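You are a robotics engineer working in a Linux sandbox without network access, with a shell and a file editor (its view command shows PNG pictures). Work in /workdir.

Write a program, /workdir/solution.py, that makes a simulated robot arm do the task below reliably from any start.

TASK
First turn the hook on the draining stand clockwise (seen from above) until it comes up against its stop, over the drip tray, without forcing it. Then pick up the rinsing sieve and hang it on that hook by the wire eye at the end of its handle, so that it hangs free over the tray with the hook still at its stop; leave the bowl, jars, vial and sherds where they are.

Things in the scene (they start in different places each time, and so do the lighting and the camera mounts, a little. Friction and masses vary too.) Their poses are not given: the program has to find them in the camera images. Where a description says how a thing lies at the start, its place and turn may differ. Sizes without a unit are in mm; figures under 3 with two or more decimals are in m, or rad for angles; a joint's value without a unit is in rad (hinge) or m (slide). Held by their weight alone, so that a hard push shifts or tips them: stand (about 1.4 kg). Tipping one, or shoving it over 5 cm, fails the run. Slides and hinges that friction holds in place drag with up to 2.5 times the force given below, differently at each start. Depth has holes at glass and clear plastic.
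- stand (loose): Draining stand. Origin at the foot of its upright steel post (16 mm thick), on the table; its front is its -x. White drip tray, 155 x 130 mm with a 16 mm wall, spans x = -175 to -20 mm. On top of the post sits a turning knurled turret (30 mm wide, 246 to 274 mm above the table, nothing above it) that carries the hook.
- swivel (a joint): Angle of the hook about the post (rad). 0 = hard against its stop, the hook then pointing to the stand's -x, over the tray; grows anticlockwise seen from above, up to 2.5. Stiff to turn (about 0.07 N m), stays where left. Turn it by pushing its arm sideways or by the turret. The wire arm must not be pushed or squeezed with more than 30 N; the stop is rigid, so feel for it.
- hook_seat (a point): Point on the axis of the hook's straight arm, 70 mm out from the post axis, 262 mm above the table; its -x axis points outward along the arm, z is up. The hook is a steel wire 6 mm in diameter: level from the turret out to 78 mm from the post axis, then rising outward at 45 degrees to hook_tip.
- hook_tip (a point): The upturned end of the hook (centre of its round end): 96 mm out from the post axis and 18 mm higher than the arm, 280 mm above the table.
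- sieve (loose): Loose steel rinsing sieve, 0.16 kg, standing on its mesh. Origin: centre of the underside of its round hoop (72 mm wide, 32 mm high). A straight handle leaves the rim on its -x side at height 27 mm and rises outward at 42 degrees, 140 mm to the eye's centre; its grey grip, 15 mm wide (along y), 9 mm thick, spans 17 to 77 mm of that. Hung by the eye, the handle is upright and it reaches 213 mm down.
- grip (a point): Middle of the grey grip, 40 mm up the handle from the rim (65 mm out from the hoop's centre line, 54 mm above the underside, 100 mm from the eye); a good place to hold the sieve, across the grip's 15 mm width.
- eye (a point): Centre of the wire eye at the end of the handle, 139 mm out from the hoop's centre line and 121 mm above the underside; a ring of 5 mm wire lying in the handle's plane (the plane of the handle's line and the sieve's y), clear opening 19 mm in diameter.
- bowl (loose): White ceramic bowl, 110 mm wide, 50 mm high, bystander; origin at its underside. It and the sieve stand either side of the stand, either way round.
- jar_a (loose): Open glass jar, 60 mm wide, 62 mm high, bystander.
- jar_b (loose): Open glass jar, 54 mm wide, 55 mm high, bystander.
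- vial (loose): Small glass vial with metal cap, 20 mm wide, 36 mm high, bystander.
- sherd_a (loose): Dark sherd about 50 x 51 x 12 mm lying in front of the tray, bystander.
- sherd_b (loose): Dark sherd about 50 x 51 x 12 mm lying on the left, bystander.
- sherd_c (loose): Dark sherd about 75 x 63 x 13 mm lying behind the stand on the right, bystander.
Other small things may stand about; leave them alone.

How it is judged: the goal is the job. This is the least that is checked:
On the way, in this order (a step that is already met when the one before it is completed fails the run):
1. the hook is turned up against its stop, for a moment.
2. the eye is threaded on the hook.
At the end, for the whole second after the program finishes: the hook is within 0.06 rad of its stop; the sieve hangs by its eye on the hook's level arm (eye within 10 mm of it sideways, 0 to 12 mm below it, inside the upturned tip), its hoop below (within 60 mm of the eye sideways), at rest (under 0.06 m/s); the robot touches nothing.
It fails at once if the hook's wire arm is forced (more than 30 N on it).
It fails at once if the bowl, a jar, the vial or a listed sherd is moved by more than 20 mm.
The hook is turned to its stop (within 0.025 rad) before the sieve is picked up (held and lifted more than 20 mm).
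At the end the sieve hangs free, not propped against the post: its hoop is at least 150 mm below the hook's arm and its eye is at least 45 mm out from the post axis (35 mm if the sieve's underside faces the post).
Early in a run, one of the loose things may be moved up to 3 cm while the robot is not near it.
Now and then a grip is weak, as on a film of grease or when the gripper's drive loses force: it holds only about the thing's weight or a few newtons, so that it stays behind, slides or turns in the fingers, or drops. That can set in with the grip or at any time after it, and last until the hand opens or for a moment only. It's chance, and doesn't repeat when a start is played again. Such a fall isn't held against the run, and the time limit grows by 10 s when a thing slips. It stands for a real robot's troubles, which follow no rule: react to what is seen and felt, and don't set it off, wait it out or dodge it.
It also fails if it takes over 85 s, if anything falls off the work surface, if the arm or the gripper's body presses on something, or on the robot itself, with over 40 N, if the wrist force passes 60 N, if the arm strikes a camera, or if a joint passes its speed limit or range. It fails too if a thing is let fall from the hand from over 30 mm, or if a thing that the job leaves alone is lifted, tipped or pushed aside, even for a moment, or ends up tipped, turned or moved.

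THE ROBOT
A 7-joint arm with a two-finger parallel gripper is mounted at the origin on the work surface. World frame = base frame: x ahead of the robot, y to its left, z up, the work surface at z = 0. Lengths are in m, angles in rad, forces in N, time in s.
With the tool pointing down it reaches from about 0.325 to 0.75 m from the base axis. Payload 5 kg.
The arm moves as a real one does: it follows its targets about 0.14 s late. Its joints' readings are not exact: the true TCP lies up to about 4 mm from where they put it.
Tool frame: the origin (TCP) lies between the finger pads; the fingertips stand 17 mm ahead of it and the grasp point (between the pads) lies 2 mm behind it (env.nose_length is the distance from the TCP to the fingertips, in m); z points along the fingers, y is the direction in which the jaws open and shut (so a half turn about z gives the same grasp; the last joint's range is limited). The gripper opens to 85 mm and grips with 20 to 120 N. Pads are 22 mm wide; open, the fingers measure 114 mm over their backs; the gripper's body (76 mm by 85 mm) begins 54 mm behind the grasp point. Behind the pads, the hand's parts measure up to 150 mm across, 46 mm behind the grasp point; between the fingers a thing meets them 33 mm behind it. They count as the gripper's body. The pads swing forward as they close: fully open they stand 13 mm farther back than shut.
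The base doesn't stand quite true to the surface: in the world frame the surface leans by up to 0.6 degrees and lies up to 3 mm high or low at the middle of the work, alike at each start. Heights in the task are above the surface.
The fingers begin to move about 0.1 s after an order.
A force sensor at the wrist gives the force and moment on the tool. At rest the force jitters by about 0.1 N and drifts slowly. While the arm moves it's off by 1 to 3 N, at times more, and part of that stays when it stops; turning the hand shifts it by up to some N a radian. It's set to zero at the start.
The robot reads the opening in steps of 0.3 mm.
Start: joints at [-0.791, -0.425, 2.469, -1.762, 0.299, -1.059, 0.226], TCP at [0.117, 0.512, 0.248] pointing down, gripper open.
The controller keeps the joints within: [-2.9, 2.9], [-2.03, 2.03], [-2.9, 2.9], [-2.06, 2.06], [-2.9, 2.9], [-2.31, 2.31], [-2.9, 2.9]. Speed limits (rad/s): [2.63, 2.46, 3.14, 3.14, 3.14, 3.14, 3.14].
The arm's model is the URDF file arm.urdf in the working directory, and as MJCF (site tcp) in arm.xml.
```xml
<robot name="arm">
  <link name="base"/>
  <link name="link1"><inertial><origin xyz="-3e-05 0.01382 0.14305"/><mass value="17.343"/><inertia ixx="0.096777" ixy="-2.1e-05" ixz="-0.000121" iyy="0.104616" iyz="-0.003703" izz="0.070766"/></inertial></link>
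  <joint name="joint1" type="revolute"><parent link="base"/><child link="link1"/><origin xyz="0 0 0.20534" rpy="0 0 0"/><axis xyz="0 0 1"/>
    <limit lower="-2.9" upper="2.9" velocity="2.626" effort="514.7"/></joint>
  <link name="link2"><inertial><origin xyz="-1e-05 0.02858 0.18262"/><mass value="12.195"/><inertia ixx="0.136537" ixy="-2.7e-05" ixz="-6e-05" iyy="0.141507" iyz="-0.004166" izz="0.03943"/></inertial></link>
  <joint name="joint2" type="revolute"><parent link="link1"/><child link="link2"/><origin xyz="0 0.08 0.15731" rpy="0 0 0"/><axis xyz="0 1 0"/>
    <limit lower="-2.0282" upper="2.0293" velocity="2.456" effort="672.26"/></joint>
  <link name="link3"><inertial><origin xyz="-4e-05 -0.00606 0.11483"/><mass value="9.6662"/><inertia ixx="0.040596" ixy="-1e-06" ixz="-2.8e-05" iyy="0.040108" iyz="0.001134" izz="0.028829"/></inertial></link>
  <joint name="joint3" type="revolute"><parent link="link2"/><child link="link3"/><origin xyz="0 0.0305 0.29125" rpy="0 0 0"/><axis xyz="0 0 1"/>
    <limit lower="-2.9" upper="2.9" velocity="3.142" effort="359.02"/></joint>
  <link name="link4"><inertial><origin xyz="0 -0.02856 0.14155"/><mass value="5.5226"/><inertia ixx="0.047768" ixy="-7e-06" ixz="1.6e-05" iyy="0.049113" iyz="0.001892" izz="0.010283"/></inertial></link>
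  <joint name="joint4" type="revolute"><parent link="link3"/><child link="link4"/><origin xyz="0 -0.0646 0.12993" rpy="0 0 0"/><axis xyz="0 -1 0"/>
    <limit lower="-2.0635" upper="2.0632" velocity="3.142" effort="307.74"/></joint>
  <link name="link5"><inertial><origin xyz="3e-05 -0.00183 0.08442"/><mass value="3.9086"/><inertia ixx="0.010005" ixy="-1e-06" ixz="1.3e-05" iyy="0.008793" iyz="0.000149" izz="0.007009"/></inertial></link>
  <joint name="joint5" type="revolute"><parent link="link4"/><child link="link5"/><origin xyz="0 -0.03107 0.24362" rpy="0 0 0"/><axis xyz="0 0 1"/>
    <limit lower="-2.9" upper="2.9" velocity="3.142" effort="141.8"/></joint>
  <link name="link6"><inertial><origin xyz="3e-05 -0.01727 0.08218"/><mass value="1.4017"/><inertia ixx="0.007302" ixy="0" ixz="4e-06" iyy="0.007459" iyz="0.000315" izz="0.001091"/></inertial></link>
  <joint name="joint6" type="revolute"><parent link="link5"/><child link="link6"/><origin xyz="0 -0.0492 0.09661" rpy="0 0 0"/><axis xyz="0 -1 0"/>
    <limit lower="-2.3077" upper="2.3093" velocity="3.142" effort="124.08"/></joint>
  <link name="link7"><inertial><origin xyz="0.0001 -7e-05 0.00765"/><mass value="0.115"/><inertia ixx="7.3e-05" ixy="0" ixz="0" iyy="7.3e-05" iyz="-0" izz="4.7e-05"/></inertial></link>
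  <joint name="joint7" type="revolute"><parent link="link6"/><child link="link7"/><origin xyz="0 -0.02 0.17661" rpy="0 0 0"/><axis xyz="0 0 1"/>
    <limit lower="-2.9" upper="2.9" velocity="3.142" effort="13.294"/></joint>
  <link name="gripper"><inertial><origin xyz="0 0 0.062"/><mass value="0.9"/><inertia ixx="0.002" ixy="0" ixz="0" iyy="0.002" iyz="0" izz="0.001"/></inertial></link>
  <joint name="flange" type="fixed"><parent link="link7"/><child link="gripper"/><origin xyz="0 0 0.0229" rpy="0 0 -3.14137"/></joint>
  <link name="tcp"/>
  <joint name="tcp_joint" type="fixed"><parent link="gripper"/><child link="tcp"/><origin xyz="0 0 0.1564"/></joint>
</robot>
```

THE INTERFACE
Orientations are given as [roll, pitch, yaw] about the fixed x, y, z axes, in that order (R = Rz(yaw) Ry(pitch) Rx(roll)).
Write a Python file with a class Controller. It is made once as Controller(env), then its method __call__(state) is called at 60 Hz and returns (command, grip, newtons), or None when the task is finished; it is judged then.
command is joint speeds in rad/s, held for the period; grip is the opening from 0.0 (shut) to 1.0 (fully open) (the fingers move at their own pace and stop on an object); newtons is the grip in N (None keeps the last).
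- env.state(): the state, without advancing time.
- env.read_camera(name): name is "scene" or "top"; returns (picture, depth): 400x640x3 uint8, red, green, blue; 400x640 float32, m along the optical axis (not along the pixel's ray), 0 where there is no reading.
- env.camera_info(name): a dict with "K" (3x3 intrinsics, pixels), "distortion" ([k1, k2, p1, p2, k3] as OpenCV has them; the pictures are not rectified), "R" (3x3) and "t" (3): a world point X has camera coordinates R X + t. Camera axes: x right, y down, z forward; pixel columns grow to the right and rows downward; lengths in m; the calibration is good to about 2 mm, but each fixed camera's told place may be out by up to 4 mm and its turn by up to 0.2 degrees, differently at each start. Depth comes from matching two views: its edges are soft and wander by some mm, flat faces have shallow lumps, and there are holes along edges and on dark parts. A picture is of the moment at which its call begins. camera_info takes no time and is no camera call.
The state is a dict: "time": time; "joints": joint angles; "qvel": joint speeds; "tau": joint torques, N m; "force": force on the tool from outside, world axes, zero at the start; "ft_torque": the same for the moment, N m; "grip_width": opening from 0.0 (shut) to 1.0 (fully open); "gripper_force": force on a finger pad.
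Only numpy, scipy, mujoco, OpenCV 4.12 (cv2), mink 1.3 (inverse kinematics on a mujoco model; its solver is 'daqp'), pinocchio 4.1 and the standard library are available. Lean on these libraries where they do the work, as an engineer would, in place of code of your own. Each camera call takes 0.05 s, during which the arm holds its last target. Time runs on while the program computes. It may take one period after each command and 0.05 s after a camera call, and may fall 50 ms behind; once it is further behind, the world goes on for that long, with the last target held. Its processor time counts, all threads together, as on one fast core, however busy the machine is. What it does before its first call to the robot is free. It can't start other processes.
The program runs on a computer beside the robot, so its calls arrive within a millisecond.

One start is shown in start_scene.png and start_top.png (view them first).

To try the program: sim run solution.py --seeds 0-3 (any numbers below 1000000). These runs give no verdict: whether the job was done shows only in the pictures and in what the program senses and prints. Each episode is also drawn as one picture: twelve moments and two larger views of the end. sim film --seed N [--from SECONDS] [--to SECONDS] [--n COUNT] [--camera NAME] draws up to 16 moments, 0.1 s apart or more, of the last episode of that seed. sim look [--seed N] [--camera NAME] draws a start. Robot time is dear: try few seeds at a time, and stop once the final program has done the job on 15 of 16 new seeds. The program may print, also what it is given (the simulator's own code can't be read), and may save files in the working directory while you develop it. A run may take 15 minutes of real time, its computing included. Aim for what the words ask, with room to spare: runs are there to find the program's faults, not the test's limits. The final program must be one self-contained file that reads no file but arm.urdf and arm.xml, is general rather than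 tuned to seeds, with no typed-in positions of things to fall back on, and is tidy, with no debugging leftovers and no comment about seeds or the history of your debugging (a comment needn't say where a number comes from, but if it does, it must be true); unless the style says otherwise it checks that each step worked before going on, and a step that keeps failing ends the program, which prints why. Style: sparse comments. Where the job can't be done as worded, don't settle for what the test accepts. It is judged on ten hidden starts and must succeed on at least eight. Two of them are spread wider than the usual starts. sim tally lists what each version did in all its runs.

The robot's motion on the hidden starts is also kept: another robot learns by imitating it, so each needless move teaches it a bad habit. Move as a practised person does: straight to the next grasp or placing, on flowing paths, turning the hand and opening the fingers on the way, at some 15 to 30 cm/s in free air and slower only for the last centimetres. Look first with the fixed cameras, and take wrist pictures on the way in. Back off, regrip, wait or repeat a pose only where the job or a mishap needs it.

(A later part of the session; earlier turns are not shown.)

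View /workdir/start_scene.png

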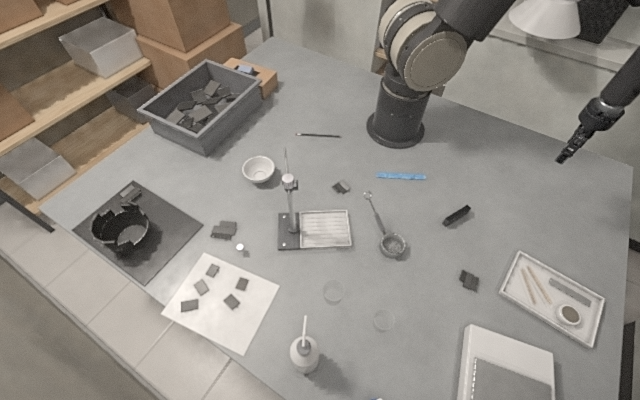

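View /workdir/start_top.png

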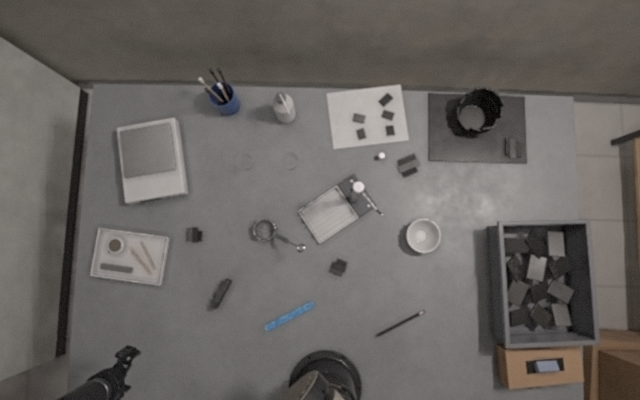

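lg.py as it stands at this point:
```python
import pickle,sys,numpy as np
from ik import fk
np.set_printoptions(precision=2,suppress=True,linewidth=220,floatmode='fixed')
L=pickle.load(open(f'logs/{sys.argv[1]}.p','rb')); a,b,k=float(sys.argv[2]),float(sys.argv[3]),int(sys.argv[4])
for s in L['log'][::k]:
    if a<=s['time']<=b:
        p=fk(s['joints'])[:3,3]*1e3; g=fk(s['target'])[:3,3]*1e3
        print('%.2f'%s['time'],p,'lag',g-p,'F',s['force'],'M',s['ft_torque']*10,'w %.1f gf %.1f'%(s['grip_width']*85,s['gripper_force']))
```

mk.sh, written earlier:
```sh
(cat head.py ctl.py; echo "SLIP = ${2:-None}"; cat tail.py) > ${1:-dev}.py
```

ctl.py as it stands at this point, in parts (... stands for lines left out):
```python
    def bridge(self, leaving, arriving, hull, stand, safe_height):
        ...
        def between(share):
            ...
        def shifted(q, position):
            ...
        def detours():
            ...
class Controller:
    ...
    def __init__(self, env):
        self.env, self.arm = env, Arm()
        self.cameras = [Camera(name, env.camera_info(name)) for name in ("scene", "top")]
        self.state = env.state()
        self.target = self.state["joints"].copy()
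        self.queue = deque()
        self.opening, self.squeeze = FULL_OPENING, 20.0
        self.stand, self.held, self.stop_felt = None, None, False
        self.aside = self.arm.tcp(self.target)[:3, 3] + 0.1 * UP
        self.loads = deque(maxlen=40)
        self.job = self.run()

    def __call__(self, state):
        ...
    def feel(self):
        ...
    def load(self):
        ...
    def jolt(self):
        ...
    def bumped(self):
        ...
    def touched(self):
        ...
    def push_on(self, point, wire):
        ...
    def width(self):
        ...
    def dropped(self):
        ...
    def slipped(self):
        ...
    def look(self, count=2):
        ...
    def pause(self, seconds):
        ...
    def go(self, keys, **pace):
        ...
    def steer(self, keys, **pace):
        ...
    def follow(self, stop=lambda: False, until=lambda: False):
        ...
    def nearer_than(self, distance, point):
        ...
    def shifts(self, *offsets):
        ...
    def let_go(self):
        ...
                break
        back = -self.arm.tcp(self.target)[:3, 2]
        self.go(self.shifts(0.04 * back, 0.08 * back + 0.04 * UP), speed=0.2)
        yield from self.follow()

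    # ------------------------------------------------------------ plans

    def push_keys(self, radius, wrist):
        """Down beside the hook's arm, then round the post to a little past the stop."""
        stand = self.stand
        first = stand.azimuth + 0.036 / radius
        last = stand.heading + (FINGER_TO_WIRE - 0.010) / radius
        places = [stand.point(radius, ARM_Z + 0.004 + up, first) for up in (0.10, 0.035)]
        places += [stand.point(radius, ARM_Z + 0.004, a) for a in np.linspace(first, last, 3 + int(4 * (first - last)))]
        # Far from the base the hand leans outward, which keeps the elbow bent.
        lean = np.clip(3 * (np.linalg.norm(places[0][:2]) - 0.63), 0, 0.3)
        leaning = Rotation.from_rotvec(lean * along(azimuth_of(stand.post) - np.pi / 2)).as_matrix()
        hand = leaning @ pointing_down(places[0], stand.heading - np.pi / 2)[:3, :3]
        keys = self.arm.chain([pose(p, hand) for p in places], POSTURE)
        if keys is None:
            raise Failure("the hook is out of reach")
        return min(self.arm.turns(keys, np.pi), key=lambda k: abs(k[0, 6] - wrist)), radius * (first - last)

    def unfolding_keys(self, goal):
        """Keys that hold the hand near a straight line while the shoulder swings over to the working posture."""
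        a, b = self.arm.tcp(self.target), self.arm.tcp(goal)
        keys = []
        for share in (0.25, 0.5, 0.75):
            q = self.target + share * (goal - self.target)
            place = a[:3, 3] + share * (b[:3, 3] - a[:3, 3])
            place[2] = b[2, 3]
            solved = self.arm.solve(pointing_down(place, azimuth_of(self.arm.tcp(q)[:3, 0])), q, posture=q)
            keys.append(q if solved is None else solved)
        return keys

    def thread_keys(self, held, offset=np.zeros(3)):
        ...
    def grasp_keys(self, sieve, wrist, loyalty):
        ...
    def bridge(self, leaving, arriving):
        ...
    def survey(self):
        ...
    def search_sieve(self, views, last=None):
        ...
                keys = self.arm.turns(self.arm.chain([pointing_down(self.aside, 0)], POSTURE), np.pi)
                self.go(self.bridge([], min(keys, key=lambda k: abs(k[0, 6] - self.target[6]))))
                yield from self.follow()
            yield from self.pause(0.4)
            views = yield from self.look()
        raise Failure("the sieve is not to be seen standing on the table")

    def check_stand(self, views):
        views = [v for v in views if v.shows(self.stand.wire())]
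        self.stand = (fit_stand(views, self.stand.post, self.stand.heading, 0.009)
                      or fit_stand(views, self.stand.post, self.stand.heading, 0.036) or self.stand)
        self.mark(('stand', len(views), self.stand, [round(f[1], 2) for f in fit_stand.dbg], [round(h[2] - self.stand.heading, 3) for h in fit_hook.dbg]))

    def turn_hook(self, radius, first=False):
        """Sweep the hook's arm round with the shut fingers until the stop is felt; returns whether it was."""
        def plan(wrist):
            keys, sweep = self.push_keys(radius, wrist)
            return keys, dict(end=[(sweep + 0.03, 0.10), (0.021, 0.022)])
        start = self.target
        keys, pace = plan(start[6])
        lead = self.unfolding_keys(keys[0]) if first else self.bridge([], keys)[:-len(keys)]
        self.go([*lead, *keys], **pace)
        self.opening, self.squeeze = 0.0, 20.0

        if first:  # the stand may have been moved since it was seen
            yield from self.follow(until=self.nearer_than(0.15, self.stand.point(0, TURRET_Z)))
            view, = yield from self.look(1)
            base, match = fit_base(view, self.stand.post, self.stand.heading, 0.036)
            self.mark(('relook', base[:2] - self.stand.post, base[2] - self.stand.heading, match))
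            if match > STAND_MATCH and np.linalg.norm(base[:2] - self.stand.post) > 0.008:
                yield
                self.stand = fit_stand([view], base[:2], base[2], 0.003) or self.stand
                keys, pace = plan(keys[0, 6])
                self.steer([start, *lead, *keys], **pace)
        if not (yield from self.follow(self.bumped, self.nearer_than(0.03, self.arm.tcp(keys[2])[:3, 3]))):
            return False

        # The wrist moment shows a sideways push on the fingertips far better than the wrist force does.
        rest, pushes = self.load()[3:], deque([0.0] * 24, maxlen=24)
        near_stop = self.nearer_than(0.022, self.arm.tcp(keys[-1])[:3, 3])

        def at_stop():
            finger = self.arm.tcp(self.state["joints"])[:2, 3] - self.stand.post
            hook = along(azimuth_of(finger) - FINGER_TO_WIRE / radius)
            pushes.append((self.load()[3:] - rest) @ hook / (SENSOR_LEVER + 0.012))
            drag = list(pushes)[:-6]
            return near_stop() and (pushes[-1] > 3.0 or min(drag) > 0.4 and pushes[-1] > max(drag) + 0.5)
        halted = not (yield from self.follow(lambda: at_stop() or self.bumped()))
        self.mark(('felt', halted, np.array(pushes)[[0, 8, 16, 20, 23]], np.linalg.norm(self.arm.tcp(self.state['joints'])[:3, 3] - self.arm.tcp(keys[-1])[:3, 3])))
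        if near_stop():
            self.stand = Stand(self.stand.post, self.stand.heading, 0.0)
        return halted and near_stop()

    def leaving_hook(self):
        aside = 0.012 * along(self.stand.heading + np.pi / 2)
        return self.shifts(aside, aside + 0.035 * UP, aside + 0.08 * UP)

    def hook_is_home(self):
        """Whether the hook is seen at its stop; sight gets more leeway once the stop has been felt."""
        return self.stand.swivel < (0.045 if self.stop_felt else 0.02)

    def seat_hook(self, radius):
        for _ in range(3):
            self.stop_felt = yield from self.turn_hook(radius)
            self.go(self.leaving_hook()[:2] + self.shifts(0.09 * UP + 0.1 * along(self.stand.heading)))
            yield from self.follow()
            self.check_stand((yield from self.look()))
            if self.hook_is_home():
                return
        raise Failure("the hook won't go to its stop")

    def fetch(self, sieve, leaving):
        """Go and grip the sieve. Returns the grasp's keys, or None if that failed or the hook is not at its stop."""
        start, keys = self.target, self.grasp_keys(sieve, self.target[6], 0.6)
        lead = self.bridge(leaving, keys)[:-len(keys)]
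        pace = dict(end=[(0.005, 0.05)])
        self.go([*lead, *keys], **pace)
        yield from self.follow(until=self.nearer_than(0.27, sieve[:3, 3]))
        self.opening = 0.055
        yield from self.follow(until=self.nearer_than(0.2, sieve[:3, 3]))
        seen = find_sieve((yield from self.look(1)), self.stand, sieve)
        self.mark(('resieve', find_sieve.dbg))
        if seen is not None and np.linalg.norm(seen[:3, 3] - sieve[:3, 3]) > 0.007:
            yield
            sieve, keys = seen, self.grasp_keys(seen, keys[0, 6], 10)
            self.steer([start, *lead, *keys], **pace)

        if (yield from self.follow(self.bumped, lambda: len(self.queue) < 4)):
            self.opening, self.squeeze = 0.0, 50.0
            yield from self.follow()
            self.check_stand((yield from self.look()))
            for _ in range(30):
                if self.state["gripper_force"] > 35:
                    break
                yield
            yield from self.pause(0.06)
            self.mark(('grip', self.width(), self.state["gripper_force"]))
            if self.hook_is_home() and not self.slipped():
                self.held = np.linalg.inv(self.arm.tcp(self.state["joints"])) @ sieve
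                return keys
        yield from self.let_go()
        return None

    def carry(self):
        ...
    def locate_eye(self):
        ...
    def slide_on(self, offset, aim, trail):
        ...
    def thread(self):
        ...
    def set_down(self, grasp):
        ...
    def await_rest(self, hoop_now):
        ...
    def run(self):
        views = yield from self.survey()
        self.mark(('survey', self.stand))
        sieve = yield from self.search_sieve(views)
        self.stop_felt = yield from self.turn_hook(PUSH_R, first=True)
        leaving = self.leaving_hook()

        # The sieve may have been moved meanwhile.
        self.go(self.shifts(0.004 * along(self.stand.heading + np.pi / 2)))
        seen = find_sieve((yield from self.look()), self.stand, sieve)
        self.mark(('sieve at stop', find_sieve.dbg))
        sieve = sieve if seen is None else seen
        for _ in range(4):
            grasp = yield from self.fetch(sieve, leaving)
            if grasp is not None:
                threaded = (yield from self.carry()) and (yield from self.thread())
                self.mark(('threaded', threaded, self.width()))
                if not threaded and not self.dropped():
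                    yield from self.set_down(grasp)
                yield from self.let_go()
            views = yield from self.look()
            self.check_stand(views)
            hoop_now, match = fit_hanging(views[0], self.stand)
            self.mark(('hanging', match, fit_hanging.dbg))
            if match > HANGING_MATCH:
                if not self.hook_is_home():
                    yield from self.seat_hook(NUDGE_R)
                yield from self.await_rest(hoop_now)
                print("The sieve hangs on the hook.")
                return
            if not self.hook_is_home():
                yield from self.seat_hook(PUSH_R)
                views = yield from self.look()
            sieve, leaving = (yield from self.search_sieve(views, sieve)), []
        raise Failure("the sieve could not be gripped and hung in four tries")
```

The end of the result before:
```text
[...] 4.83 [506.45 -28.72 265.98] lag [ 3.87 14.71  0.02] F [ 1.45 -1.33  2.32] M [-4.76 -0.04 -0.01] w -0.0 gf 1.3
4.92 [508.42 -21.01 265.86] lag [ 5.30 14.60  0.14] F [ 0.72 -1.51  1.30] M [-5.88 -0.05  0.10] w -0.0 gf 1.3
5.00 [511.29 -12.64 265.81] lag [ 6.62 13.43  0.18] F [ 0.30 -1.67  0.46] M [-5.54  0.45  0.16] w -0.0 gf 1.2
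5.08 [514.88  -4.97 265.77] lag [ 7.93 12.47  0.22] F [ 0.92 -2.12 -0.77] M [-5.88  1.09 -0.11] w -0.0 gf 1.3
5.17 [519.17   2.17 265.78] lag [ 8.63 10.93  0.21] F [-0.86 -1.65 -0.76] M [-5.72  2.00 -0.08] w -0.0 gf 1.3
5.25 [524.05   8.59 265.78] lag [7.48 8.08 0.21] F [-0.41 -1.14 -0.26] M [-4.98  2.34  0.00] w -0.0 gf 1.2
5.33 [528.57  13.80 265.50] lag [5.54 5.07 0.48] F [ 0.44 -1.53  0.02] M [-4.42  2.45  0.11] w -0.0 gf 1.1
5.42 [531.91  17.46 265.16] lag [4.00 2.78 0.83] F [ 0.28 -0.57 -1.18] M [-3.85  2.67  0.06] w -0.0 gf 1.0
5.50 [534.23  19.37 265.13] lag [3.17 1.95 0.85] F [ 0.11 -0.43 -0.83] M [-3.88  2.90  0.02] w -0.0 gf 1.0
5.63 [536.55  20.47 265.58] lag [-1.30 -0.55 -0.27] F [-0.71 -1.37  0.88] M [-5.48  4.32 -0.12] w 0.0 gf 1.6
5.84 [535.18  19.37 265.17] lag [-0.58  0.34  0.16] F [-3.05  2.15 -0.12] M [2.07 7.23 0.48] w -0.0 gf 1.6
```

```bash
cd /workdir; python3 - <<'E'
import cv2,numpy as np
im=cv2.imread('pics/part_4_10.png')
T=[cv2.resize(im[(i//4)*225+60:(i//4)*225+160,(i%4)*300+100:(i%4)*300+200],None,fx=3,fy=3,interpolation=cv2.INTER_CUBIC) for i in range(16)]
g=[cv2.cvtColor(t,cv2.COLOR_BGR2GRAY) for t in T]
print([cv2.minMaxLoc(cv2.matchTemplate(t[150:],g[0][190:280,70:230],cv2.TM_CCOEFF_NORMED))[3] for t in g])
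cv2.imwrite('pics/m.png',np.vstack([np.hstack(T[i:i+4]) for i in range(0,16,4)]))
E
python3 lg.py L29740 5.5 6.6 1 | cut -c1-120
```

View /workdir/pics/m.png

```text
[(70, 40), (70, 40), (70, 40), (70, 40), (70, 40), (70, 40), (79, 37), (79, 37), (79, 37), (79, 37), (79, 37), (79, 37), (79, 37), (79, 37), (79, 37), (79, 37)]
5.50 [534.23  19.37 265.13] lag [3.17 1.95 0.85] F [ 0.11 -0.43 -0.83] M [-3.88  2.90  0.02] w -0.0 gf 1.0
5.52 [534.62  19.60 265.18] lag [3.09 1.93 0.81] F [-0.37 -0.09 -0.88] M [-3.78  3.62  0.13] w -0.0 gf 1.2
5.53 [534.96  19.78 265.23] lag [3.05 1.96 0.75] F [-1.11 -1.55 -0.85] M [-5.67  4.41 -0.04] w -0.0 gf 1.5
5.55 [535.27  19.93 265.31] lag [0.00 0.00 0.00] F [-1.67 -1.81 -0.64] M [-5.95  4.78 -0.23] w 0.0 gf 1.7
5.57 [535.59  20.06 265.39] lag [-0.32 -0.13 -0.09] F [-1.60 -1.64 -0.25] M [-5.86  4.69 -0.14] w 0.0 gf 1.6
5.63 [536.55  20.47 265.58] lag [-1.30 -0.55 -0.27] F [-0.71 -1.37  0.88] M [-5.48  4.32 -0.12] w 0.0 gf 1.6
5.70 [536.24  20.15 265.46] lag [-0.99 -0.22 -0.16] F [-2.73  1.20  0.84] M [-0.14  6.93  0.34] w -0.0 gf 1.8
5.79 [535.41  19.51 265.21] lag [-0.19  0.41  0.10] F [-3.41  2.08  0.18] M [1.90 7.61 0.48] w -0.0 gf 1.7
5.81 [535.32  19.45 265.19] lag [-0.19  0.44  0.12] F [-2.96  2.30  0.31] M [1.85 7.23 0.42] w -0.0 gf 1.6
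5.83 [535.24  19.40 265.17] lag [-0.31  0.42  0.14] F [-3.02  2.01 -0.06] M [1.78 7.28 0.50] w -0.0 gf 1.6
5.84 [535.18  19.37 265.17] lag [-0.58  0.34  0.16] F [-3.05  2.15 -0.12] M [2.07 7.23 0.48] w -0.0 gf 1.6
5.86 [535.14  19.37 265.17] lag [-1.05  0.19  0.21] F [-2.49  2.35 -0.00] M [1.87 6.89 0.36] w 0.0 gf 1.6
5.88 [535.11  19.37 265.17] lag [-1.72 -0.05  0.33] F [-2.50  2.30 -0.33] M [1.48 6.81 0.45] w 0.0 gf 1.6
5.89 [535.09  19.38 265.17] lag [-2.58 -0.34  0.55] F [-2.29  2.00 -0.37] M [1.15 6.67 0.26] w 0.0 gf 1.6
5.91 [535.06  19.39 265.16] lag [-3.57 -0.67  0.91] F [-2.47  2.15 -0.16] M [1.00 6.64 0.28] w 0.0 gf 1.6
5.92 [535.01  19.38 265.13] lag [-4.61 -1.00  1.46] F [-2.14  2.03  0.09] M [0.72 6.37 0.34] w 0.0 gf 1.5
5.94 [534.90  19.35 265.08] lag [-5.59 -1.31  2.20] F [-1.97  2.09  0.59] M [0.90 6.17 0.29] w 0.0 gf 1.5
5.96 [534.70  19.29 265.02] lag [-6.43 -1.56  3.16] F [ 0.28  1.80 -0.04] M [0.38 2.24 0.21] w 0.0 gf 0.5
5.97 [534.45  19.18 264.95] lag [-7.10 -1.73  4.33] F [ 1.28  1.68 -0.29] M [ 0.08 -0.06  0.24] w 0.0 gf 0.0
5.99 [534.09  19.01 264.90] lag [-7.55 -1.80  5.71] F [1.30 1.91 0.13] M [ 0.04 -0.06  0.20] w 0.0 gf 0.0
6.01 [533.56  18.79 264.89] lag [-7.73 -1.79  7.29] F [ 1.27  2.03 -0.27] M [ 0.05 -0.17  0.33] w 0.0 gf 0.0
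6.03 [532.86  18.53 264.93] lag [-7.60 -1.69  9.06] F [ 1.71  2.06 -0.50] M [-0.15 -0.08  0.30] w 0.0 gf 0.0
6.04 [531.99  18.23 265.08] lag [-7.18 -1.51 10.99] F [1.60 2.36 0.13] M [-0.10 -0.04  0.30] w 0.0 gf 0.0
6.06 [531.09  17.90 265.38] lag [-6.59 -1.26 13.01] F [ 0.53  1.36 -0.06] M [-0.37  0.35  0.31] w 0.0 gf 0.0
6.08 [530.25  17.59 265.85] lag [-5.94 -1.00 15.11] F [ 0.68  1.53 -0.50] M [-0.30  0.25  0.27] w 0.0 gf 0.0
6.09 [529.42  17.37 266.52] lag [-5.20 -0.80 17.22] F [ 1.16  1.03 -0.81] M [-0.33  0.20  0.15] w 0.0 gf 0.0
6.11 [528.56  17.26 267.43] lag [-4.38 -0.69 19.33] F [ 0.67  0.41 -1.38] M [-0.36  0.30  0.17] w 0.0 gf 0.0
6.12 [527.70  17.21 268.61] lag [-3.51 -0.62 21.36] F [ 0.27  0.76 -1.72] M [-0.11  0.37  0.11] w 0.0 gf 0.0
6.14 [526.87  17.16 270.08] lag [-2.65 -0.54 23.25] F [ 0.95  0.78 -1.92] M [-0.13  0.13  0.08] w 0.0 gf 0.0
6.16 [526.02  17.09 271.78] lag [-1.78 -0.45 24.95] F [ 0.26  0.27 -1.53] M [-0.16  0.64  0.25] w 0.0 gf 0.0
6.17 [525.25  17.01 273.72] lag [-0.98 -0.35 26.37] F [ 0.24 -0.04 -1.55] M [-0.27  0.62  0.31] w 0.0 gf 0.0
6.19 [524.62  16.97 275.96] lag [-0.33 -0.29 27.38] F [-0.39 -0.11 -1.98] M [-0.22  0.55  0.23] w 0.0 gf 0.0
6.21 [524.16  16.92 278.49] lag [ 0.15 -0.21 27.87] F [-0.17  0.40 -2.04] M [-0.39  0.61  0.08] w 0.0 gf 0.0
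6.22 [523.87  16.95 281.29] lag [ 0.46 -0.22 27.89] F [-0.23  0.21 -1.46] M [-0.36  0.59  0.16] w 0.0 gf 0.0
6.24 [523.74  17.05 284.29] lag [ 0.60 -0.31 27.48] F [ 0.70  0.49 -1.08] M [-0.39  0.52  0.21] w 0.0 gf 0.0
6.26 [523.73  17.19 287.46] lag [ 0.62 -0.44 26.68] F [ 1.31 -0.28 -1.02] M [-0.25  0.51  0.19] w 0.0 gf 0.0
6.28 [523.81  17.38 290.73] lag [ 0.55 -0.62 25.57] F [ 1.41  0.09 -0.19] M [-0.09  0.44  0.19] w 0.0 gf 0.0
6.29 [523.94  17.58 294.05] lag [ 0.42 -0.81 24.18] F [ 0.54 -0.48 -1.24] M [-0.17  0.39  0.17] w 0.0 gf 0.0
6.31 [524.10  17.76 297.39] lag [ 0.26 -1.00 22.56] F [ 1.49  0.26 -1.55] M [-0.08  0.25  0.20] w 0.0 gf 0.0
6.33 [524.28  17.93 300.68] lag [ 0.10 -1.21 20.77] F [ 1.85  1.48 -1.24] M [-0.19  0.29  0.19] w 0.0 gf 0.0
6.34 [524.45  18.06 303.89] lag [-0.04 -1.49 18.86] F [ 1.84  1.82 -0.73] M [-0.16  0.17  0.15] w 0.0 gf 0.0
6.36 [524.61  18.15 306.99] lag [-0.15 -1.86 16.88] F [ 1.57  1.71 -1.07] M [-0.05  0.16  0.12] w 0.0 gf 0.0
6.38 [524.75  18.20 309.94] lag [-0.20 -2.40 14.88] F [ 1.80  0.86 -0.94] M [-0.19  0.44  0.13] w 0.0 gf 0.0
6.39 [524.87  18.20 312.73] lag [-0.18 -3.13 12.91] F [1.23 0.79 0.56] M [-0.15  0.19  0.22] w 0.0 gf 0.0
6.41 [524.98  18.16 315.33] lag [-0.10 -4.08 10.98] F [1.09 1.16 0.32] M [-0.12  0.22  0.20] w 0.0 gf 0.0
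6.42 [525.06  18.08 317.73] lag [ 0.06 -5.25  9.12] F [1.02 0.36 0.38] M [-0.23  0.23  0.27] w 0.0 gf 0.0
6.44 [525.13  17.94 319.92] lag [ 0.27 -6.62  7.35] F [0.36 0.81 1.22] M [-0.04  0.28  0.10] w 0.0 gf 0.0
6.46 [525.19  17.74 321.87] lag [ 0.54 -8.17  5.67] F [0.54 1.09 2.06] M [0.12 0.51 0.14] w 0.0 gf 0.0
6.47 [525.24  17.47 323.59] lag [ 0.85 -9.88  4.10] F [1.14 0.91 0.95] M [-0.10  0.38  0.19] w 0.0 gf 0.0
6.49 [525.30  17.10 325.08] lag [  1.19 -11.71   2.63] F [0.71 1.41 0.47] M [-0.11  0.30  0.13] w 0.0 gf 0.0
6.51 [525.38  16.63 326.32] lag [  1.53 -13.65   1.27] F [1.41 1.65 0.60] M [0.19 0.39 0.35] w 0.0 gf 0.0
6.53 [525.47  16.02 327.34] lag [  1.88 -15.65   0.02] F [0.84 2.10 0.73] M [0.08 0.41 0.28] w 0.0 gf 0.0
6.54 [525.60  15.26 328.13] lag [  2.22 -17.71  -1.13] F [1.08 2.29 0.60] M [0.16 0.43 0.08] w 0.0 gf 0.0
6.56 [525.76  14.33 328.70] lag [  2.55 -19.79  -2.18] F [0.21 1.88 0.70] M [0.14 0.40 0.11] w 0.0 gf 0.0
6.58 [525.96  13.20 329.08] lag [  2.83 -21.87  -3.13] F [ 0.43  2.11 -0.18] M [0.27 0.47 0.22] w 0.0 gf 0.0
6.59 [526.21  11.86 329.28] lag [  3.10 -23.94  -4.03] F [0.53 2.60 0.36] M [0.28 0.31 0.14] w 0.0 gf 0.0
```

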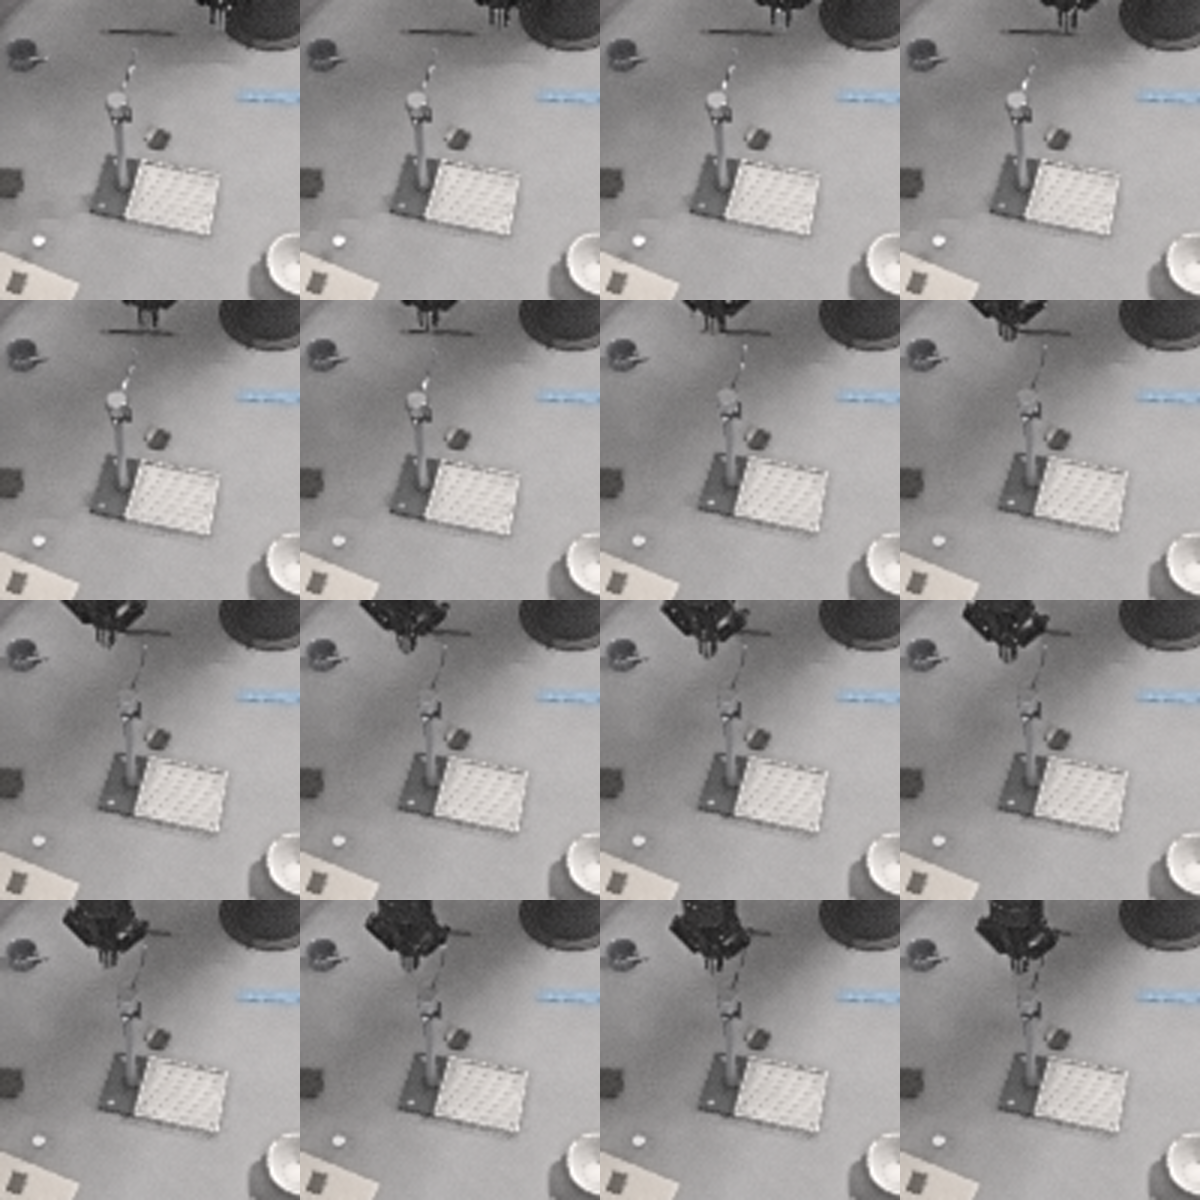

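```bash
cd /workdir; python3 - <<'E'
def R(a,b):
    global s
    assert s.count(a)>=1,a
    s=s.replace(a,b)
s=open('ctl.py').read()
a=s.index("    def push_keys"); b=s.index("    def unfolding_keys")
s=s[:a]+'''    def push_keys(self, radius, first, wrist):
        """Down at the azimuth first, then round the post to a little past the stop."""
        stand = self.stand
        last = stand.heading + (FINGER_TO_WIRE - 0.011) / radius
        places = [stand.point(radius, ARM_Z + 0.004 + up, first) for up in (0.10, 0.035)]
        places += [stand.point(radius, ARM_Z + 0.004, a) for a in np.linspace(first, last, 3 + int(4 * abs(first - last)))]
        # Far from the base the hand leans outward, which keeps the elbow bent.
        lean = np.clip(3 * (np.linalg.norm(stand.post) - 0.62), 0, 0.3)
        leaning = Rotation.from_rotvec(lean * along(azimuth_of(stand.post) - np.pi / 2)).as_matrix()
        hand = leaning @ pointing_down(places[0], stand.heading - np.pi / 2)[:3, :3]
        keys = self.arm.chain([pose(p, hand) for p in places], POSTURE)
        if keys is None:
            raise Failure("the hook is out of reach")
        pace = dict(end=[(radius * (first - last) + 0.03, 0.10), (0.022, 0.022)])
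        return min(self.arm.turns(keys, np.pi), key=lambda k: abs(k[0, 6] - wrist)), pace

'''+s[b:]
a=s.index("    def check_stand"); b=s.index("    def fetch")
s=s[:a]+'''    def check_stand(self, views):
        views = [v for v in views if v.shows(self.stand.wire())]
        self.stand = fit_stand(views, self.stand.post, self.stand.heading, NUDGE) or self.stand
        self.mark(('stand', len(views), self.stand, [round(f[1], 2) for f in fit_stand.dbg], [round(h[2] - self.stand.heading, 3) for h in fit_hook.dbg]))

    def stand_moved(self):
        """Glance at the stand; if it has been moved, note where to."""
        view, = yield from self.look(1)
        base, match = fit_base(view, self.stand.post, self.stand.heading, NUDGE)
        self.mark(('relook', base[:2] - self.stand.post, base[2] - self.stand.heading, match))
        if match < STAND_MATCH or np.linalg.norm(base[:2] - self.stand.post) < 0.009:
            return False
        self.stand = Stand(base[:2], base[2], self.stand.swivel)
        return True

    def finger_azimuth(self, joints):
        return self.stand.heading + wrap(azimuth_of(self.arm.tcp(joints)[:2, 3] - self.stand.post) - self.stand.heading)

    def turn_hook(self, radius, unfold=False):
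        """Sweep the hook's arm round with the shut fingers until the stop is felt, and ease off."""
        def near(distance, key):
            return self.nearer_than(distance, self.arm.tcp(key)[:3, 3])
        beside = 0.04 / radius
        keys, pace = self.push_keys(radius, self.stand.azimuth + beside, self.target[6])
        self.go([*self.unfolding_keys(keys[0]), *keys] if unfold else self.bridge([], keys), **pace)
        self.opening, self.squeeze = 0.0, 20.0
        yield from self.follow(until=near(0.075, keys[2]))
        if (yield from self.stand_moved()):
            keys, pace = self.push_keys(radius, self.stand.azimuth + beside, keys[0, 6])
            self.go([0.6 * keys[0] + 0.4 * keys[1], *keys[1:]], **pace)
        felt = False
        if (yield from self.follow(self.bumped, near(0.03, keys[2]))):
            unloaded = self.load()[3:]
            if (yield from self.follow(self.bumped, near(0.05, keys[-1]))):
                if self.stand.swivel > 0.5 and (yield from self.stand_moved()):
                    keys, pace = self.push_keys(radius, self.finger_azimuth(self.target), keys[0, 6])
                    self.go(keys[3:], **pace)
                felt = yield from self.feel_for_stop(radius, unloaded, near(0.025, keys[-1]))
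        self.mark(('felt', felt, np.linalg.norm(self.arm.tcp(self.state['joints'])[:3, 3] - self.arm.tcp(keys[-1])[:3, 3])))
        self.stops_felt = self.stops_felt + 1 if felt else 0
        if felt:
            self.stand = Stand(self.stand.post, self.stand.heading, 0.0)
        self.queue = deque(self.shifts(0.004 * along(self.stand.heading + np.pi / 2)))
        yield

    def feel_for_stop(self, radius, unloaded, near_stop):
        """Follow the sweep until the push rises above the hook's drag; returns whether it did.

        The wrist moment shows a sideways push on the fingertips far better than the wrist force does."""
        pushes = deque([0.0] * 24, maxlen=24)

        def at_stop():
            hook = along(self.finger_azimuth(self.state["joints"]) - FINGER_TO_WIRE / radius)
            pushes.append((self.load()[3:] - unloaded) @ hook / (SENSOR_LEVER + 0.012))
            drag = list(pushes)[:-6]
            return near_stop() and (pushes[-1] > 3.1 or min(drag) > 0.4 and pushes[-1] > max(drag) + 0.5)
        unhindered = yield from self.follow(lambda: at_stop() or self.bumped())
        self.mark(np.array(pushes)[[0, 8, 16, 20, 23]])
        return not unhindered and near_stop()

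    def leaving_hook(self):
        aside = 0.009 * along(self.stand.heading + np.pi / 2)
        return self.shifts(aside, aside + 0.035 * UP, aside + 0.08 * UP)

    def hook_is_home(self):
        """Whether the hook is seen at its stop; sight gets more leeway the more often the stop was felt."""
        return self.stand.swivel < (0.015, 0.05, 0.09)[min(self.stops_felt, 2)]

    def inspect_hook(self):
        """Lift the fingers off the hook and out of the cameras' way, and look."""
        self.go(self.leaving_hook()[:2] + self.shifts(0.09 * UP + 0.1 * along(self.stand.heading)))
        yield from self.follow()
        self.check_stand((yield from self.look()))

    def seat_hook(self, radius):
        for _ in range(3):
            if self.hook_is_home():
                return
            yield from self.turn_hook(radius)
            yield from self.inspect_hook()
        if not self.hook_is_home():
            raise Failure("the hook won't go to its stop")

'''+s[b:]
R("self.stand, self.held, self.stop_felt = None, None, False","self.stand, self.held, self.stops_felt = None, None, 0")
R("- sieve[:3, 3]) > 0.007:","- sieve[:3, 3]) > 0.011:")
R('''        self.stop_felt = yield from self.turn_hook(PUSH_R, first=True)
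        leaving = self.leaving_hook()

        # The sieve may have been moved meanwhile.
        self.go(self.shifts(0.004 * along(self.stand.heading + np.pi / 2)))
''','''        yield from self.turn_hook(PUSH_R, unfold=True)
        leaving = self.leaving_hook()
        if not self.stops_felt:
            yield from self.inspect_hook()
            yield from self.seat_hook(PUSH_R)
            leaving = []

        # The sieve may have been moved meanwhile.
''')
R('''                if not self.hook_is_home():
                    yield from self.seat_hook(NUDGE_R)
''','''                yield from self.seat_hook(PUSH_PAST_EYE_R)
''')
open('ctl.py','w').write(s)
s=open('head.py').read()
R("PUSH_R, NUDGE_R,","PUSH_R, PUSH_PAST_EYE_R,"); R("STAND_MATCH, SIEVE_MATCH,","NUDGE = 0.036  # how far from its last place a thing is looked for\nSTAND_MATCH, SIEVE_MATCH,"); R("), 0.036, 1)","), NUDGE, 1)")
open('head.py','w').write(s)
E
sh mk.sh d1 "(lambda s,p: p[2]>0.065, 30, 12)"   # drops just after lift-off
sh mk.sh d2 "(lambda s,p: p[2]>0.19, 17.5, 7)"     # loosened for a moment in the carry
sh mk.sh d3 "(lambda s,p: p[2]>0.19 and len(s.queue)<25, 30, 15)"  # drops before the hook
sh mk.sh d4 "(lambda s,p: s.note and p[2]<0.18, 19, 25)"  # lets go while on the wire
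F='grep -v swing'
sim run d1.py --seeds 10-10 | $F | cut -c1-200; sim run d2.py --seeds 12-12 | $F| cut -c1-300; sim run d3.py --seeds 13-13 | $F| cut -c1-260;  sim run d4.py --seeds 14-14 | $F| cut -c1-260
```

```text
seed 10: ran (24.57 s, 0.43 s of it while the program computed)
  peaks (forces smoothed over 0.04 s; joint_speed as a share of its limit): {'wrist_N': 9.9, 'joint_speed': 0.42}
  printed:
    The sieve hangs on the hook.
    log L29740
    0.20 ('survey', Stand(post=([ 0.5844, -0.0427]), heading=(1.882375691920395), swivel=(1.5025000000000002)))
    0.20 ('sieve', [(([ 0.4425, -0.354 ,  1.0984]), (1.75)), (False, 0), (([0.5345, 0.32  , 0.3034]), (0.96)), (False, 0)])
    3.43 ('relook', ([-0.0158,  0.0113]), (-0.00374999999999992), (0.78332297379955))
    5.40 ('relook', ([0.0008, 0.    ]), (0.003750000000000142), (0.8049016205054627))
    6.43 [1.4381 1.4858 1.3837 1.4261 2.2182]
    6.43 ('felt', np.True_, (0.011713638445910815))
    6.58 ('sieve at stop', [(([ 0.4445, -0.3565,  1.1434]), (1.96))])
    8.57 ('resieve', [(False, 0)])
    10.05 ('stand', 2, Stand(post=([ 0.5707, -0.0324]), heading=(1.876635614053111), swivel=(0.007500000000000062)), [(0.82), (0.84)], [(0.017), (-0.002)])
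    10.33 ('grip', 0.014010070257611243, 48.80702555179596)
    10.72 INJECT
    10.90 ('threaded', False, 0.024669906323185015)
    12.87 ('stand', 2, Stand(post=([ 0.5703, -0.0326]), heading=(1.8754371089625885), swivel=(0.0024999999999999467)), [(0.84), (0.93)], [(0.008), (-0.002)])
    12.87 ('hanging', (0.7022673738703922), ([ 0.057, -0.09 ,  0.056, -0.72 ]))
    12.87 ('sieve', [(([ 0.459 , -0.3625,  1.0909]), (2.19))])
    13.03 ('resieve', [(([ 0.4595, -0.3625,  1.0834]), (2.25))])
    14.42 ('stand', 2, Stand(post=([ 0.5704, -0.0325]), heading=(1.8717728953881638), swivel=(0.008750000000000036)), [(0.83), (0.82)], [(0.018), (0.0)])
    14.70 ('grip', 0.014010070257611243, 48.48496735095978)
    18.67 ('eye', 2, (0.006), ((-0.02), ([ 0.0015,  0.0012, -0.0055])), [(0, (-0.02), ([ 0.0009,  0.0029, -0.0047]), ([0.5446, 0.5261], dtype=float32), (0.55))])
    21.47 ('touch', True, ([ 0.064 , -0.0004, -0.0076]), [([0.0708, 0.3719, 2.1509]), ([-0.3128, -0.095 ,  0.0012])])
    21.47 ('push', ([-0.    ,  0.0005,  1.    ]))
    21.47 ('threaded', True, 0.014010070257611243)
    22.77 ('stand', 2, Stand(post=([ 0.571, -0.033]), heading=(1.8905228953881636), swivel=(-0.02124999999999999)), [(0.79), (0.89)], [(-0.002), (-0.04)])
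    22.77 ('hanging', (2.144221853281266), ([0.0635, 0.008 , 0.    , 0.11  ]))
seed 10 drawn, picture: /workdir/pics/film_34_10.png
1 run
seed 12: ran (22.19 s, 0.46 s of it while the program computed)
  peaks (forces smoothed over 0.04 s; joint_speed as a share of its limit): {'wrist_N': 10.92, 'joint_speed': 0.57}
  printed:
    The sieve hangs on the hook.
    log L34914
    0.20 ('survey', Stand(post=([0.5916, 0.0479]), heading=(1.8970138834854497), swivel=(1.3112500000000005)))
    0.20 ('sieve', [(([0.525 , 0.3915, 2.5434]), (1.9)), (([0.543 , 0.379 , 2.5509]), (1.39)), (([ 0.4975,  0.403 , -0.3816]), (1.34)), (([ 0.52  , -0.332 ,  0.7484]), (1.02))])
    3.18 ('relook', ([-0.0011, -0.0019]), (-0.003750000000000142), (0.8728895059763532))
    4.72 ('relook', ([-0.0011, -0.0019]), (-0.00374999999999992), (0.8841101354015204))
    5.63 [0.7654 0.8748 0.8883 0.8829 2.1209]
    5.63 ('felt', np.True_, (0.014375677964034316))
    5.78 ('sieve at stop', [(([0.5435, 0.398 , 2.5809]), (2.07))])
    7.38 ('resieve', [(([0.544 , 0.398 , 2.5809]), (2.16))])
    8.80 ('stand', 2, Stand(post=([0.5916, 0.0479]), heading=(1.8875854043968676), swivel=(0.012499999999999956)), [(0.93), (0.96)], [(0.005), (0.02)])
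    9.08 ('grip', 0.014010070257611243, 48.207807540893555)
    10.13 INJECT
    10.43 ('threaded', False, 0.006700468384074942)
    11.92 ('stand', 2, Stand(post=([0.5916, 0.0479]), heading=(1.8911486652714036), swivel=(0.008750000000000036)), [(0.91), (0.95)], [(0.002), (0.015)])
    11.92 ('hanging', (0.7218520846477137), ([ 0.0505, -0.114 ,  0.084 , -0.63  ]))
    11.92 ('sieve', [(([ 0.5855,  0.2955, -1.8941]), (1.91)), (([ 0.595 ,  0.32  , -1.8166]), (1.45)), (([0.624 , 0.4665, 1.4084]), (1.02)), (([0.6245, 0.4395, 1.3509]), (1.16))])
    12.75 ('resieve', [(([ 0.585 ,  0.296 , -1.9016]), (2.21))])
    14.07 ('stand', 2, Stand(post=([0.5914, 0.0479]), heading=(1.8891683846519718), swivel=(0.012500000000000178)), [(0.91), (0.96)], [(0.0), (0.025)])
    14.35 ('grip', 0.014010070257611243, 48.926151394844055)
    16.30 ('eye', 2, (0.01), ((0.0), ([0.0057, 0.0007, 0.0023])), [(0, (0.0), ([0.0057, 0.0007, 0.0022]), ([0.57  , 0.5357], dtype=float32), (0.4))])
    19.08 ('touch', True, ([ 0.064 , -0.0002, -0.0064]), [([-0.1215,  0.2333,  2.7689]), ([-0.3694, -0.1263,  0.0099])])
    19.08 ('push', ([ 0.    , -0.0224,  0.9997]))
    19.08 ('threaded', True, 0.013705503512880563)
    20.38 ('stand', 2, Stand(post=([0.5916, 0.0479]), heading=(1.9054860656271817), swivel=(-0.053749999999999964)), [(0.86), (0.9)], [(-0.012), (-0.095)])
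    20.38 ('hanging', (2.205438866063431), ([0.063, 0.004, 0.012, 0.06 ]))
seed 12 drawn, picture: /workdir/pics/film_35_12.png
1 run
seed 13: ran (38.4 s, 1.1 s of it while the program computed)
  peaks (forces smoothed over 0.04 s; joint_speed as a share of its limit): {'wrist_N': 12.8, 'joint_speed': 0.41}
  printed:
    Giving up: the sieve could not be gripped and hung in four tries
    log L22033
    0.21 ('survey', Stand(post=([ 0.6901, -0.0199]), heading=(1.943035543447566), swivel=(0.9950000000000003)))
    0.21 ('sieve', [(([ 0.532 , -0.2715,  1.1509]), (1.81)), (([0.506 , 0.2835, 0.2634]), (0.89)), (([ 0.524 ,  0.22  , -0.0766]), (0.94)), (([ 0.625 ,  0.4885, -0.2466]), (1.19))])
    3.48 ('relook', ([ 0.0131, -0.0191]), (0.00749999999999984), (0.9078438088192191))
    5.08 ('relook', ([0., 0.]), (0.0), (0.9054885154104093))
    6.12 [1.7345 1.8609 1.6573 1.4105 2.5966]
    6.12 ('felt', np.True_, (0.011834761729654177))
    6.27 ('sieve at stop', [(([ 0.531 , -0.2655,  1.0984]), (1.73))])
    8.12 ('resieve', [(False, 0)])
    9.62 ('stand', 2, Stand(post=([ 0.7034, -0.0406]), heading=(1.9375786380485989), swivel=(-0.008750000000000036)), [(0.89), (0.77)], [(0.005), (-0.022)])
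    9.91 ('grip', 0.014010070257611243, 49.39690053462982)
    13.11 INJECT
    13.28 ('threaded', False, 0.022233372365339576)
    15.09 ('stand', 2, Stand(post=([ 0.7019, -0.0397]), heading=(1.9375786380485989), swivel=(-0.0012499999999999734)), [(0.93), (0.78)], [(0.02), (-0.022)])
    15.09 ('hanging', (0.8844981575960329), ([ 0.051, -0.036,  0.01 , -0.72 ]))
    15.09 ('sieve', [(([ 0.664 ,  0.102 , -1.1941]), (1.89)), (([0.538 , 0.214 , 0.1034]), (1.12)), (([ 0.662 ,  0.119 , -1.1941]), (1.38)), (([0.555 , 0.208 , 0.3684]), (1.17))])
    15.96 ('resieve', [(([ 0.665 ,  0.103 , -1.2016]), (2.14))])
    17.18 ('stand', 2, Stand(post=([ 0.7025, -0.0401]), heading=(1.940279201343119), swivel=(0.004999999999999893)), [(0.83), (0.63)], [(0.025), (-0.015)])
    17.44 ('grip', 0.014314637002341922, 47.11010004859418)
    19.29 ('eye', 2, (-0.005), ((-0.22999999999999998), ([-0.0122,  0.0077,  0.0038])), [(0, (0.01), ([0.0027, 0.0047, 0.    ]), ([0.4802, 0.4914], dtype=float32), (0.3)), (-0.1, (0.1), ([ 0.006 , -0.004 , -0.0024]), ([0.4753, 0.503 ], dtype=float32), (0.31)),
    20.10 ('touch', True, ([0.1233, 0.0048, 0.0361]), [([-2.4393, -1.078 , -0.3895]), ([ 0.0464,  0.1124, -0.2689])])
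    20.10 ('push', ([ 0.2195,  0.9506, -0.2195]))
    21.55 ('eye', 2, (-0.028), ((-0.01), ([-0.0107,  0.0044,  0.0064])), [(0, (-0.01), ([-0.0111,  0.0053,  0.0066]), ([0.5357, 0.5054], dtype=float32), (0.4))])
    22.37 ('touch', True, ([0.1164, 0.0049, 0.0344]), [([-2.122 ,  0.7815,  0.3351]), ([ 0.071 ,  0.1613, -0.2524])])
    22.37 ('push', ([ 0.2906,  0.9116, -0.2906]))
    23.83 ('eye', 2, (-0.026), ((0.0), ([-0.0094,  0.0029,  0.007 ])), [(0, (0.0), ([-0.0094,  0.0029,  0.007 ]), ([0.5155, 0.5613], dtype=float32), (0.41))])
    24.78 ('touch', True, ([0.1055, 0.0022, 0.0305]), [([-1.3075, -0.3747,  0.5507]), ([ 0.0351,  0.1253, -0.1988])])
    24.78 ('push', ([ 0.2326,  0.9443, -0.2326]))
    26.13 ('threaded', False, 0.014010070257611243)
    30.65 ('stand', 2, Stand(post=([ 0.7052, -0.0378]), heading=(1.9020219431767271), swivel=(0.012499999999999956)), [(0.87), (0.81)], [(0.01), (0.015)])
    30.65 ('hanging', (0.9836743532498604), ([0.066, 0.084, 0.06 , 0.78 ]))
    30.65 ('sieve', [(([ 0.6695,  0.104 , -1.2241]), (2.11))])
    30.85 ('resieve', [(([ 0.6695,  0.1025, -1.2166]), (2.07))])
    32.20 ('stand', 2, Stand(post=([ 0.7035, -0.0386]), heading=(1.902021943176727), swivel=(0.05624999999999991)), [(0.8), (0.62)], [(0.018), (0.095)])
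    32.48 ('grip', 0.014314637002341922, 46.654575378634036)
    33.79 ('stand', 2, Stand(post=([ 0.7046, -0.0379]), heading=(1.902854727274165), swivel=(-0.0024999999999999467)), [(0.85), (0.79)], [(0.005), (-0.01)])
    33.79 ('hanging', (0.8511836409222588), ([ 0.0525, -0.044 , -0.084 , -0.72  ]))
    33.79 ('sieve', [(([ 0.675 ,  0.1065, -1.1791]), (2.14))])
    33.95 ('resieve', [(([ 0.6755,  0.107 , -1.1716]), (2.21))])
    35.32 ('stand', 2, Stand(post=([ 0.7038, -0.0384]), heading=(1.904954797625503), swivel=(0.05249999999999999)), [(0.78), (0.62)], [(0.01), (0.095)])
    35.58 ('grip', 0.014314637002341922, 46.82074518408626)
    36.92 ('stand', 2, Stand(post=([ 0.7046, -0.0379]), heading=(1.9022569416499238), swivel=(-0.0012499999999997513)), [(0.84), (0.76)], [(0.003), (-0.005)])
    36.92 ('hanging', (0.8214537038214569), ([ 0.0575, -0.078 , -0.076 , -0.69  ]))
    36.92 ('sieve', [(([ 0.681 ,  0.1025, -1.2091]), (2.03))])
seed 13 drawn, picture: /workdir/pics/film_36_13.png
1 run
seed 14: ran (29.92 s, 0.42 s of it while the program computed)
  peaks (forces smoothed over 0.04 s; joint_speed as a share of its limit): {'wrist_N': 8.09, 'joint_speed': 0.57}
  printed:
    The sieve hangs on the hook.
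    log L77643
    0.21 ('survey', Stand(post=([ 0.6736, -0.0235]), heading=(2.310373967799936), swivel=(1.6562500000000004)))
    0.21 ('sieve', [(([ 0.6005,  0.2325, -0.2641]), (1.96)), (([ 0.615 ,  0.229 , -0.2491]), (1.32)), (([0.7275, 0.0595, 1.4109]), (1.16)), (([ 0.5535, -0.3255,  0.6959]), (0.91))])
    3.73 ('relook', ([0.0004, 0.    ]), (0.003749999999999698), (0.8649866867773228))
    5.57 ('relook', ([-0.0146,  0.0045]), (0.0), (0.866127510231308))
    6.73 [1.2238 1.5813 1.5113 1.5064 2.5524]
    6.73 ('felt', np.True_, (0.012804847956974215))
    6.88 ('sieve at stop', [(([ 0.6025,  0.2325, -0.2566]), (2.08))])
    8.45 ('resieve', [(([ 0.602 ,  0.231 , -0.2866]), (2.09))])
    9.73 ('stand', 2, Stand(post=([ 0.6595, -0.0184]), heading=(2.3121420859414945), swivel=(-0.003750000000000142)), [(0.9), (0.95)], [(-0.01), (0.002)])
    10.00 ('grip', 0.014314637002341922, 47.39832937018946)
    12.05 ('eye', 2, (0.0), ((0.0), ([0.0007, 0.006 , 0.    ])), [(0, (0.0), ([0.0007, 0.006 , 0.    ]), ([0.6054, 0.5861], dtype=float32), (0.35))])
    13.20 INJECT
    13.37 ('touch', True, ([0.0839, 0.0007, 0.005 ]), [([-0.2225, -0.6658,  0.7907]), ([-0.0528, -0.0567,  0.0012])])
    14.10 ('eye', 2, (-0.036), ((-0.14), ([ 0.0135, -0.0137, -0.0072])), [(0, (-0.14), ([ 0.0044, -0.0037, -0.0037]), ([0.4723, 0.5516], dtype=float32), (0.53)), (-0.1, (-0.13), ([ 0.002 , -0.011 , -0.0014]), ([0.4675, 0.5596], dtype=float32), (0.45)), (-0.2, 
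    14.10 ('threaded', False, 0.0)
    15.57 ('stand', 2, Stand(post=([ 0.6596, -0.0183]), heading=(2.308064808004375), swivel=(0.013749999999999929)), [(0.84), (0.92)], [(0.007), (0.02)])
    15.57 ('hanging', (2.202978940314836), ([ 0.074,  0.004, -0.026, -0.4  ]))
seed 14 drawn, picture: /workdir/pics/film_37_14.png
1 run
```

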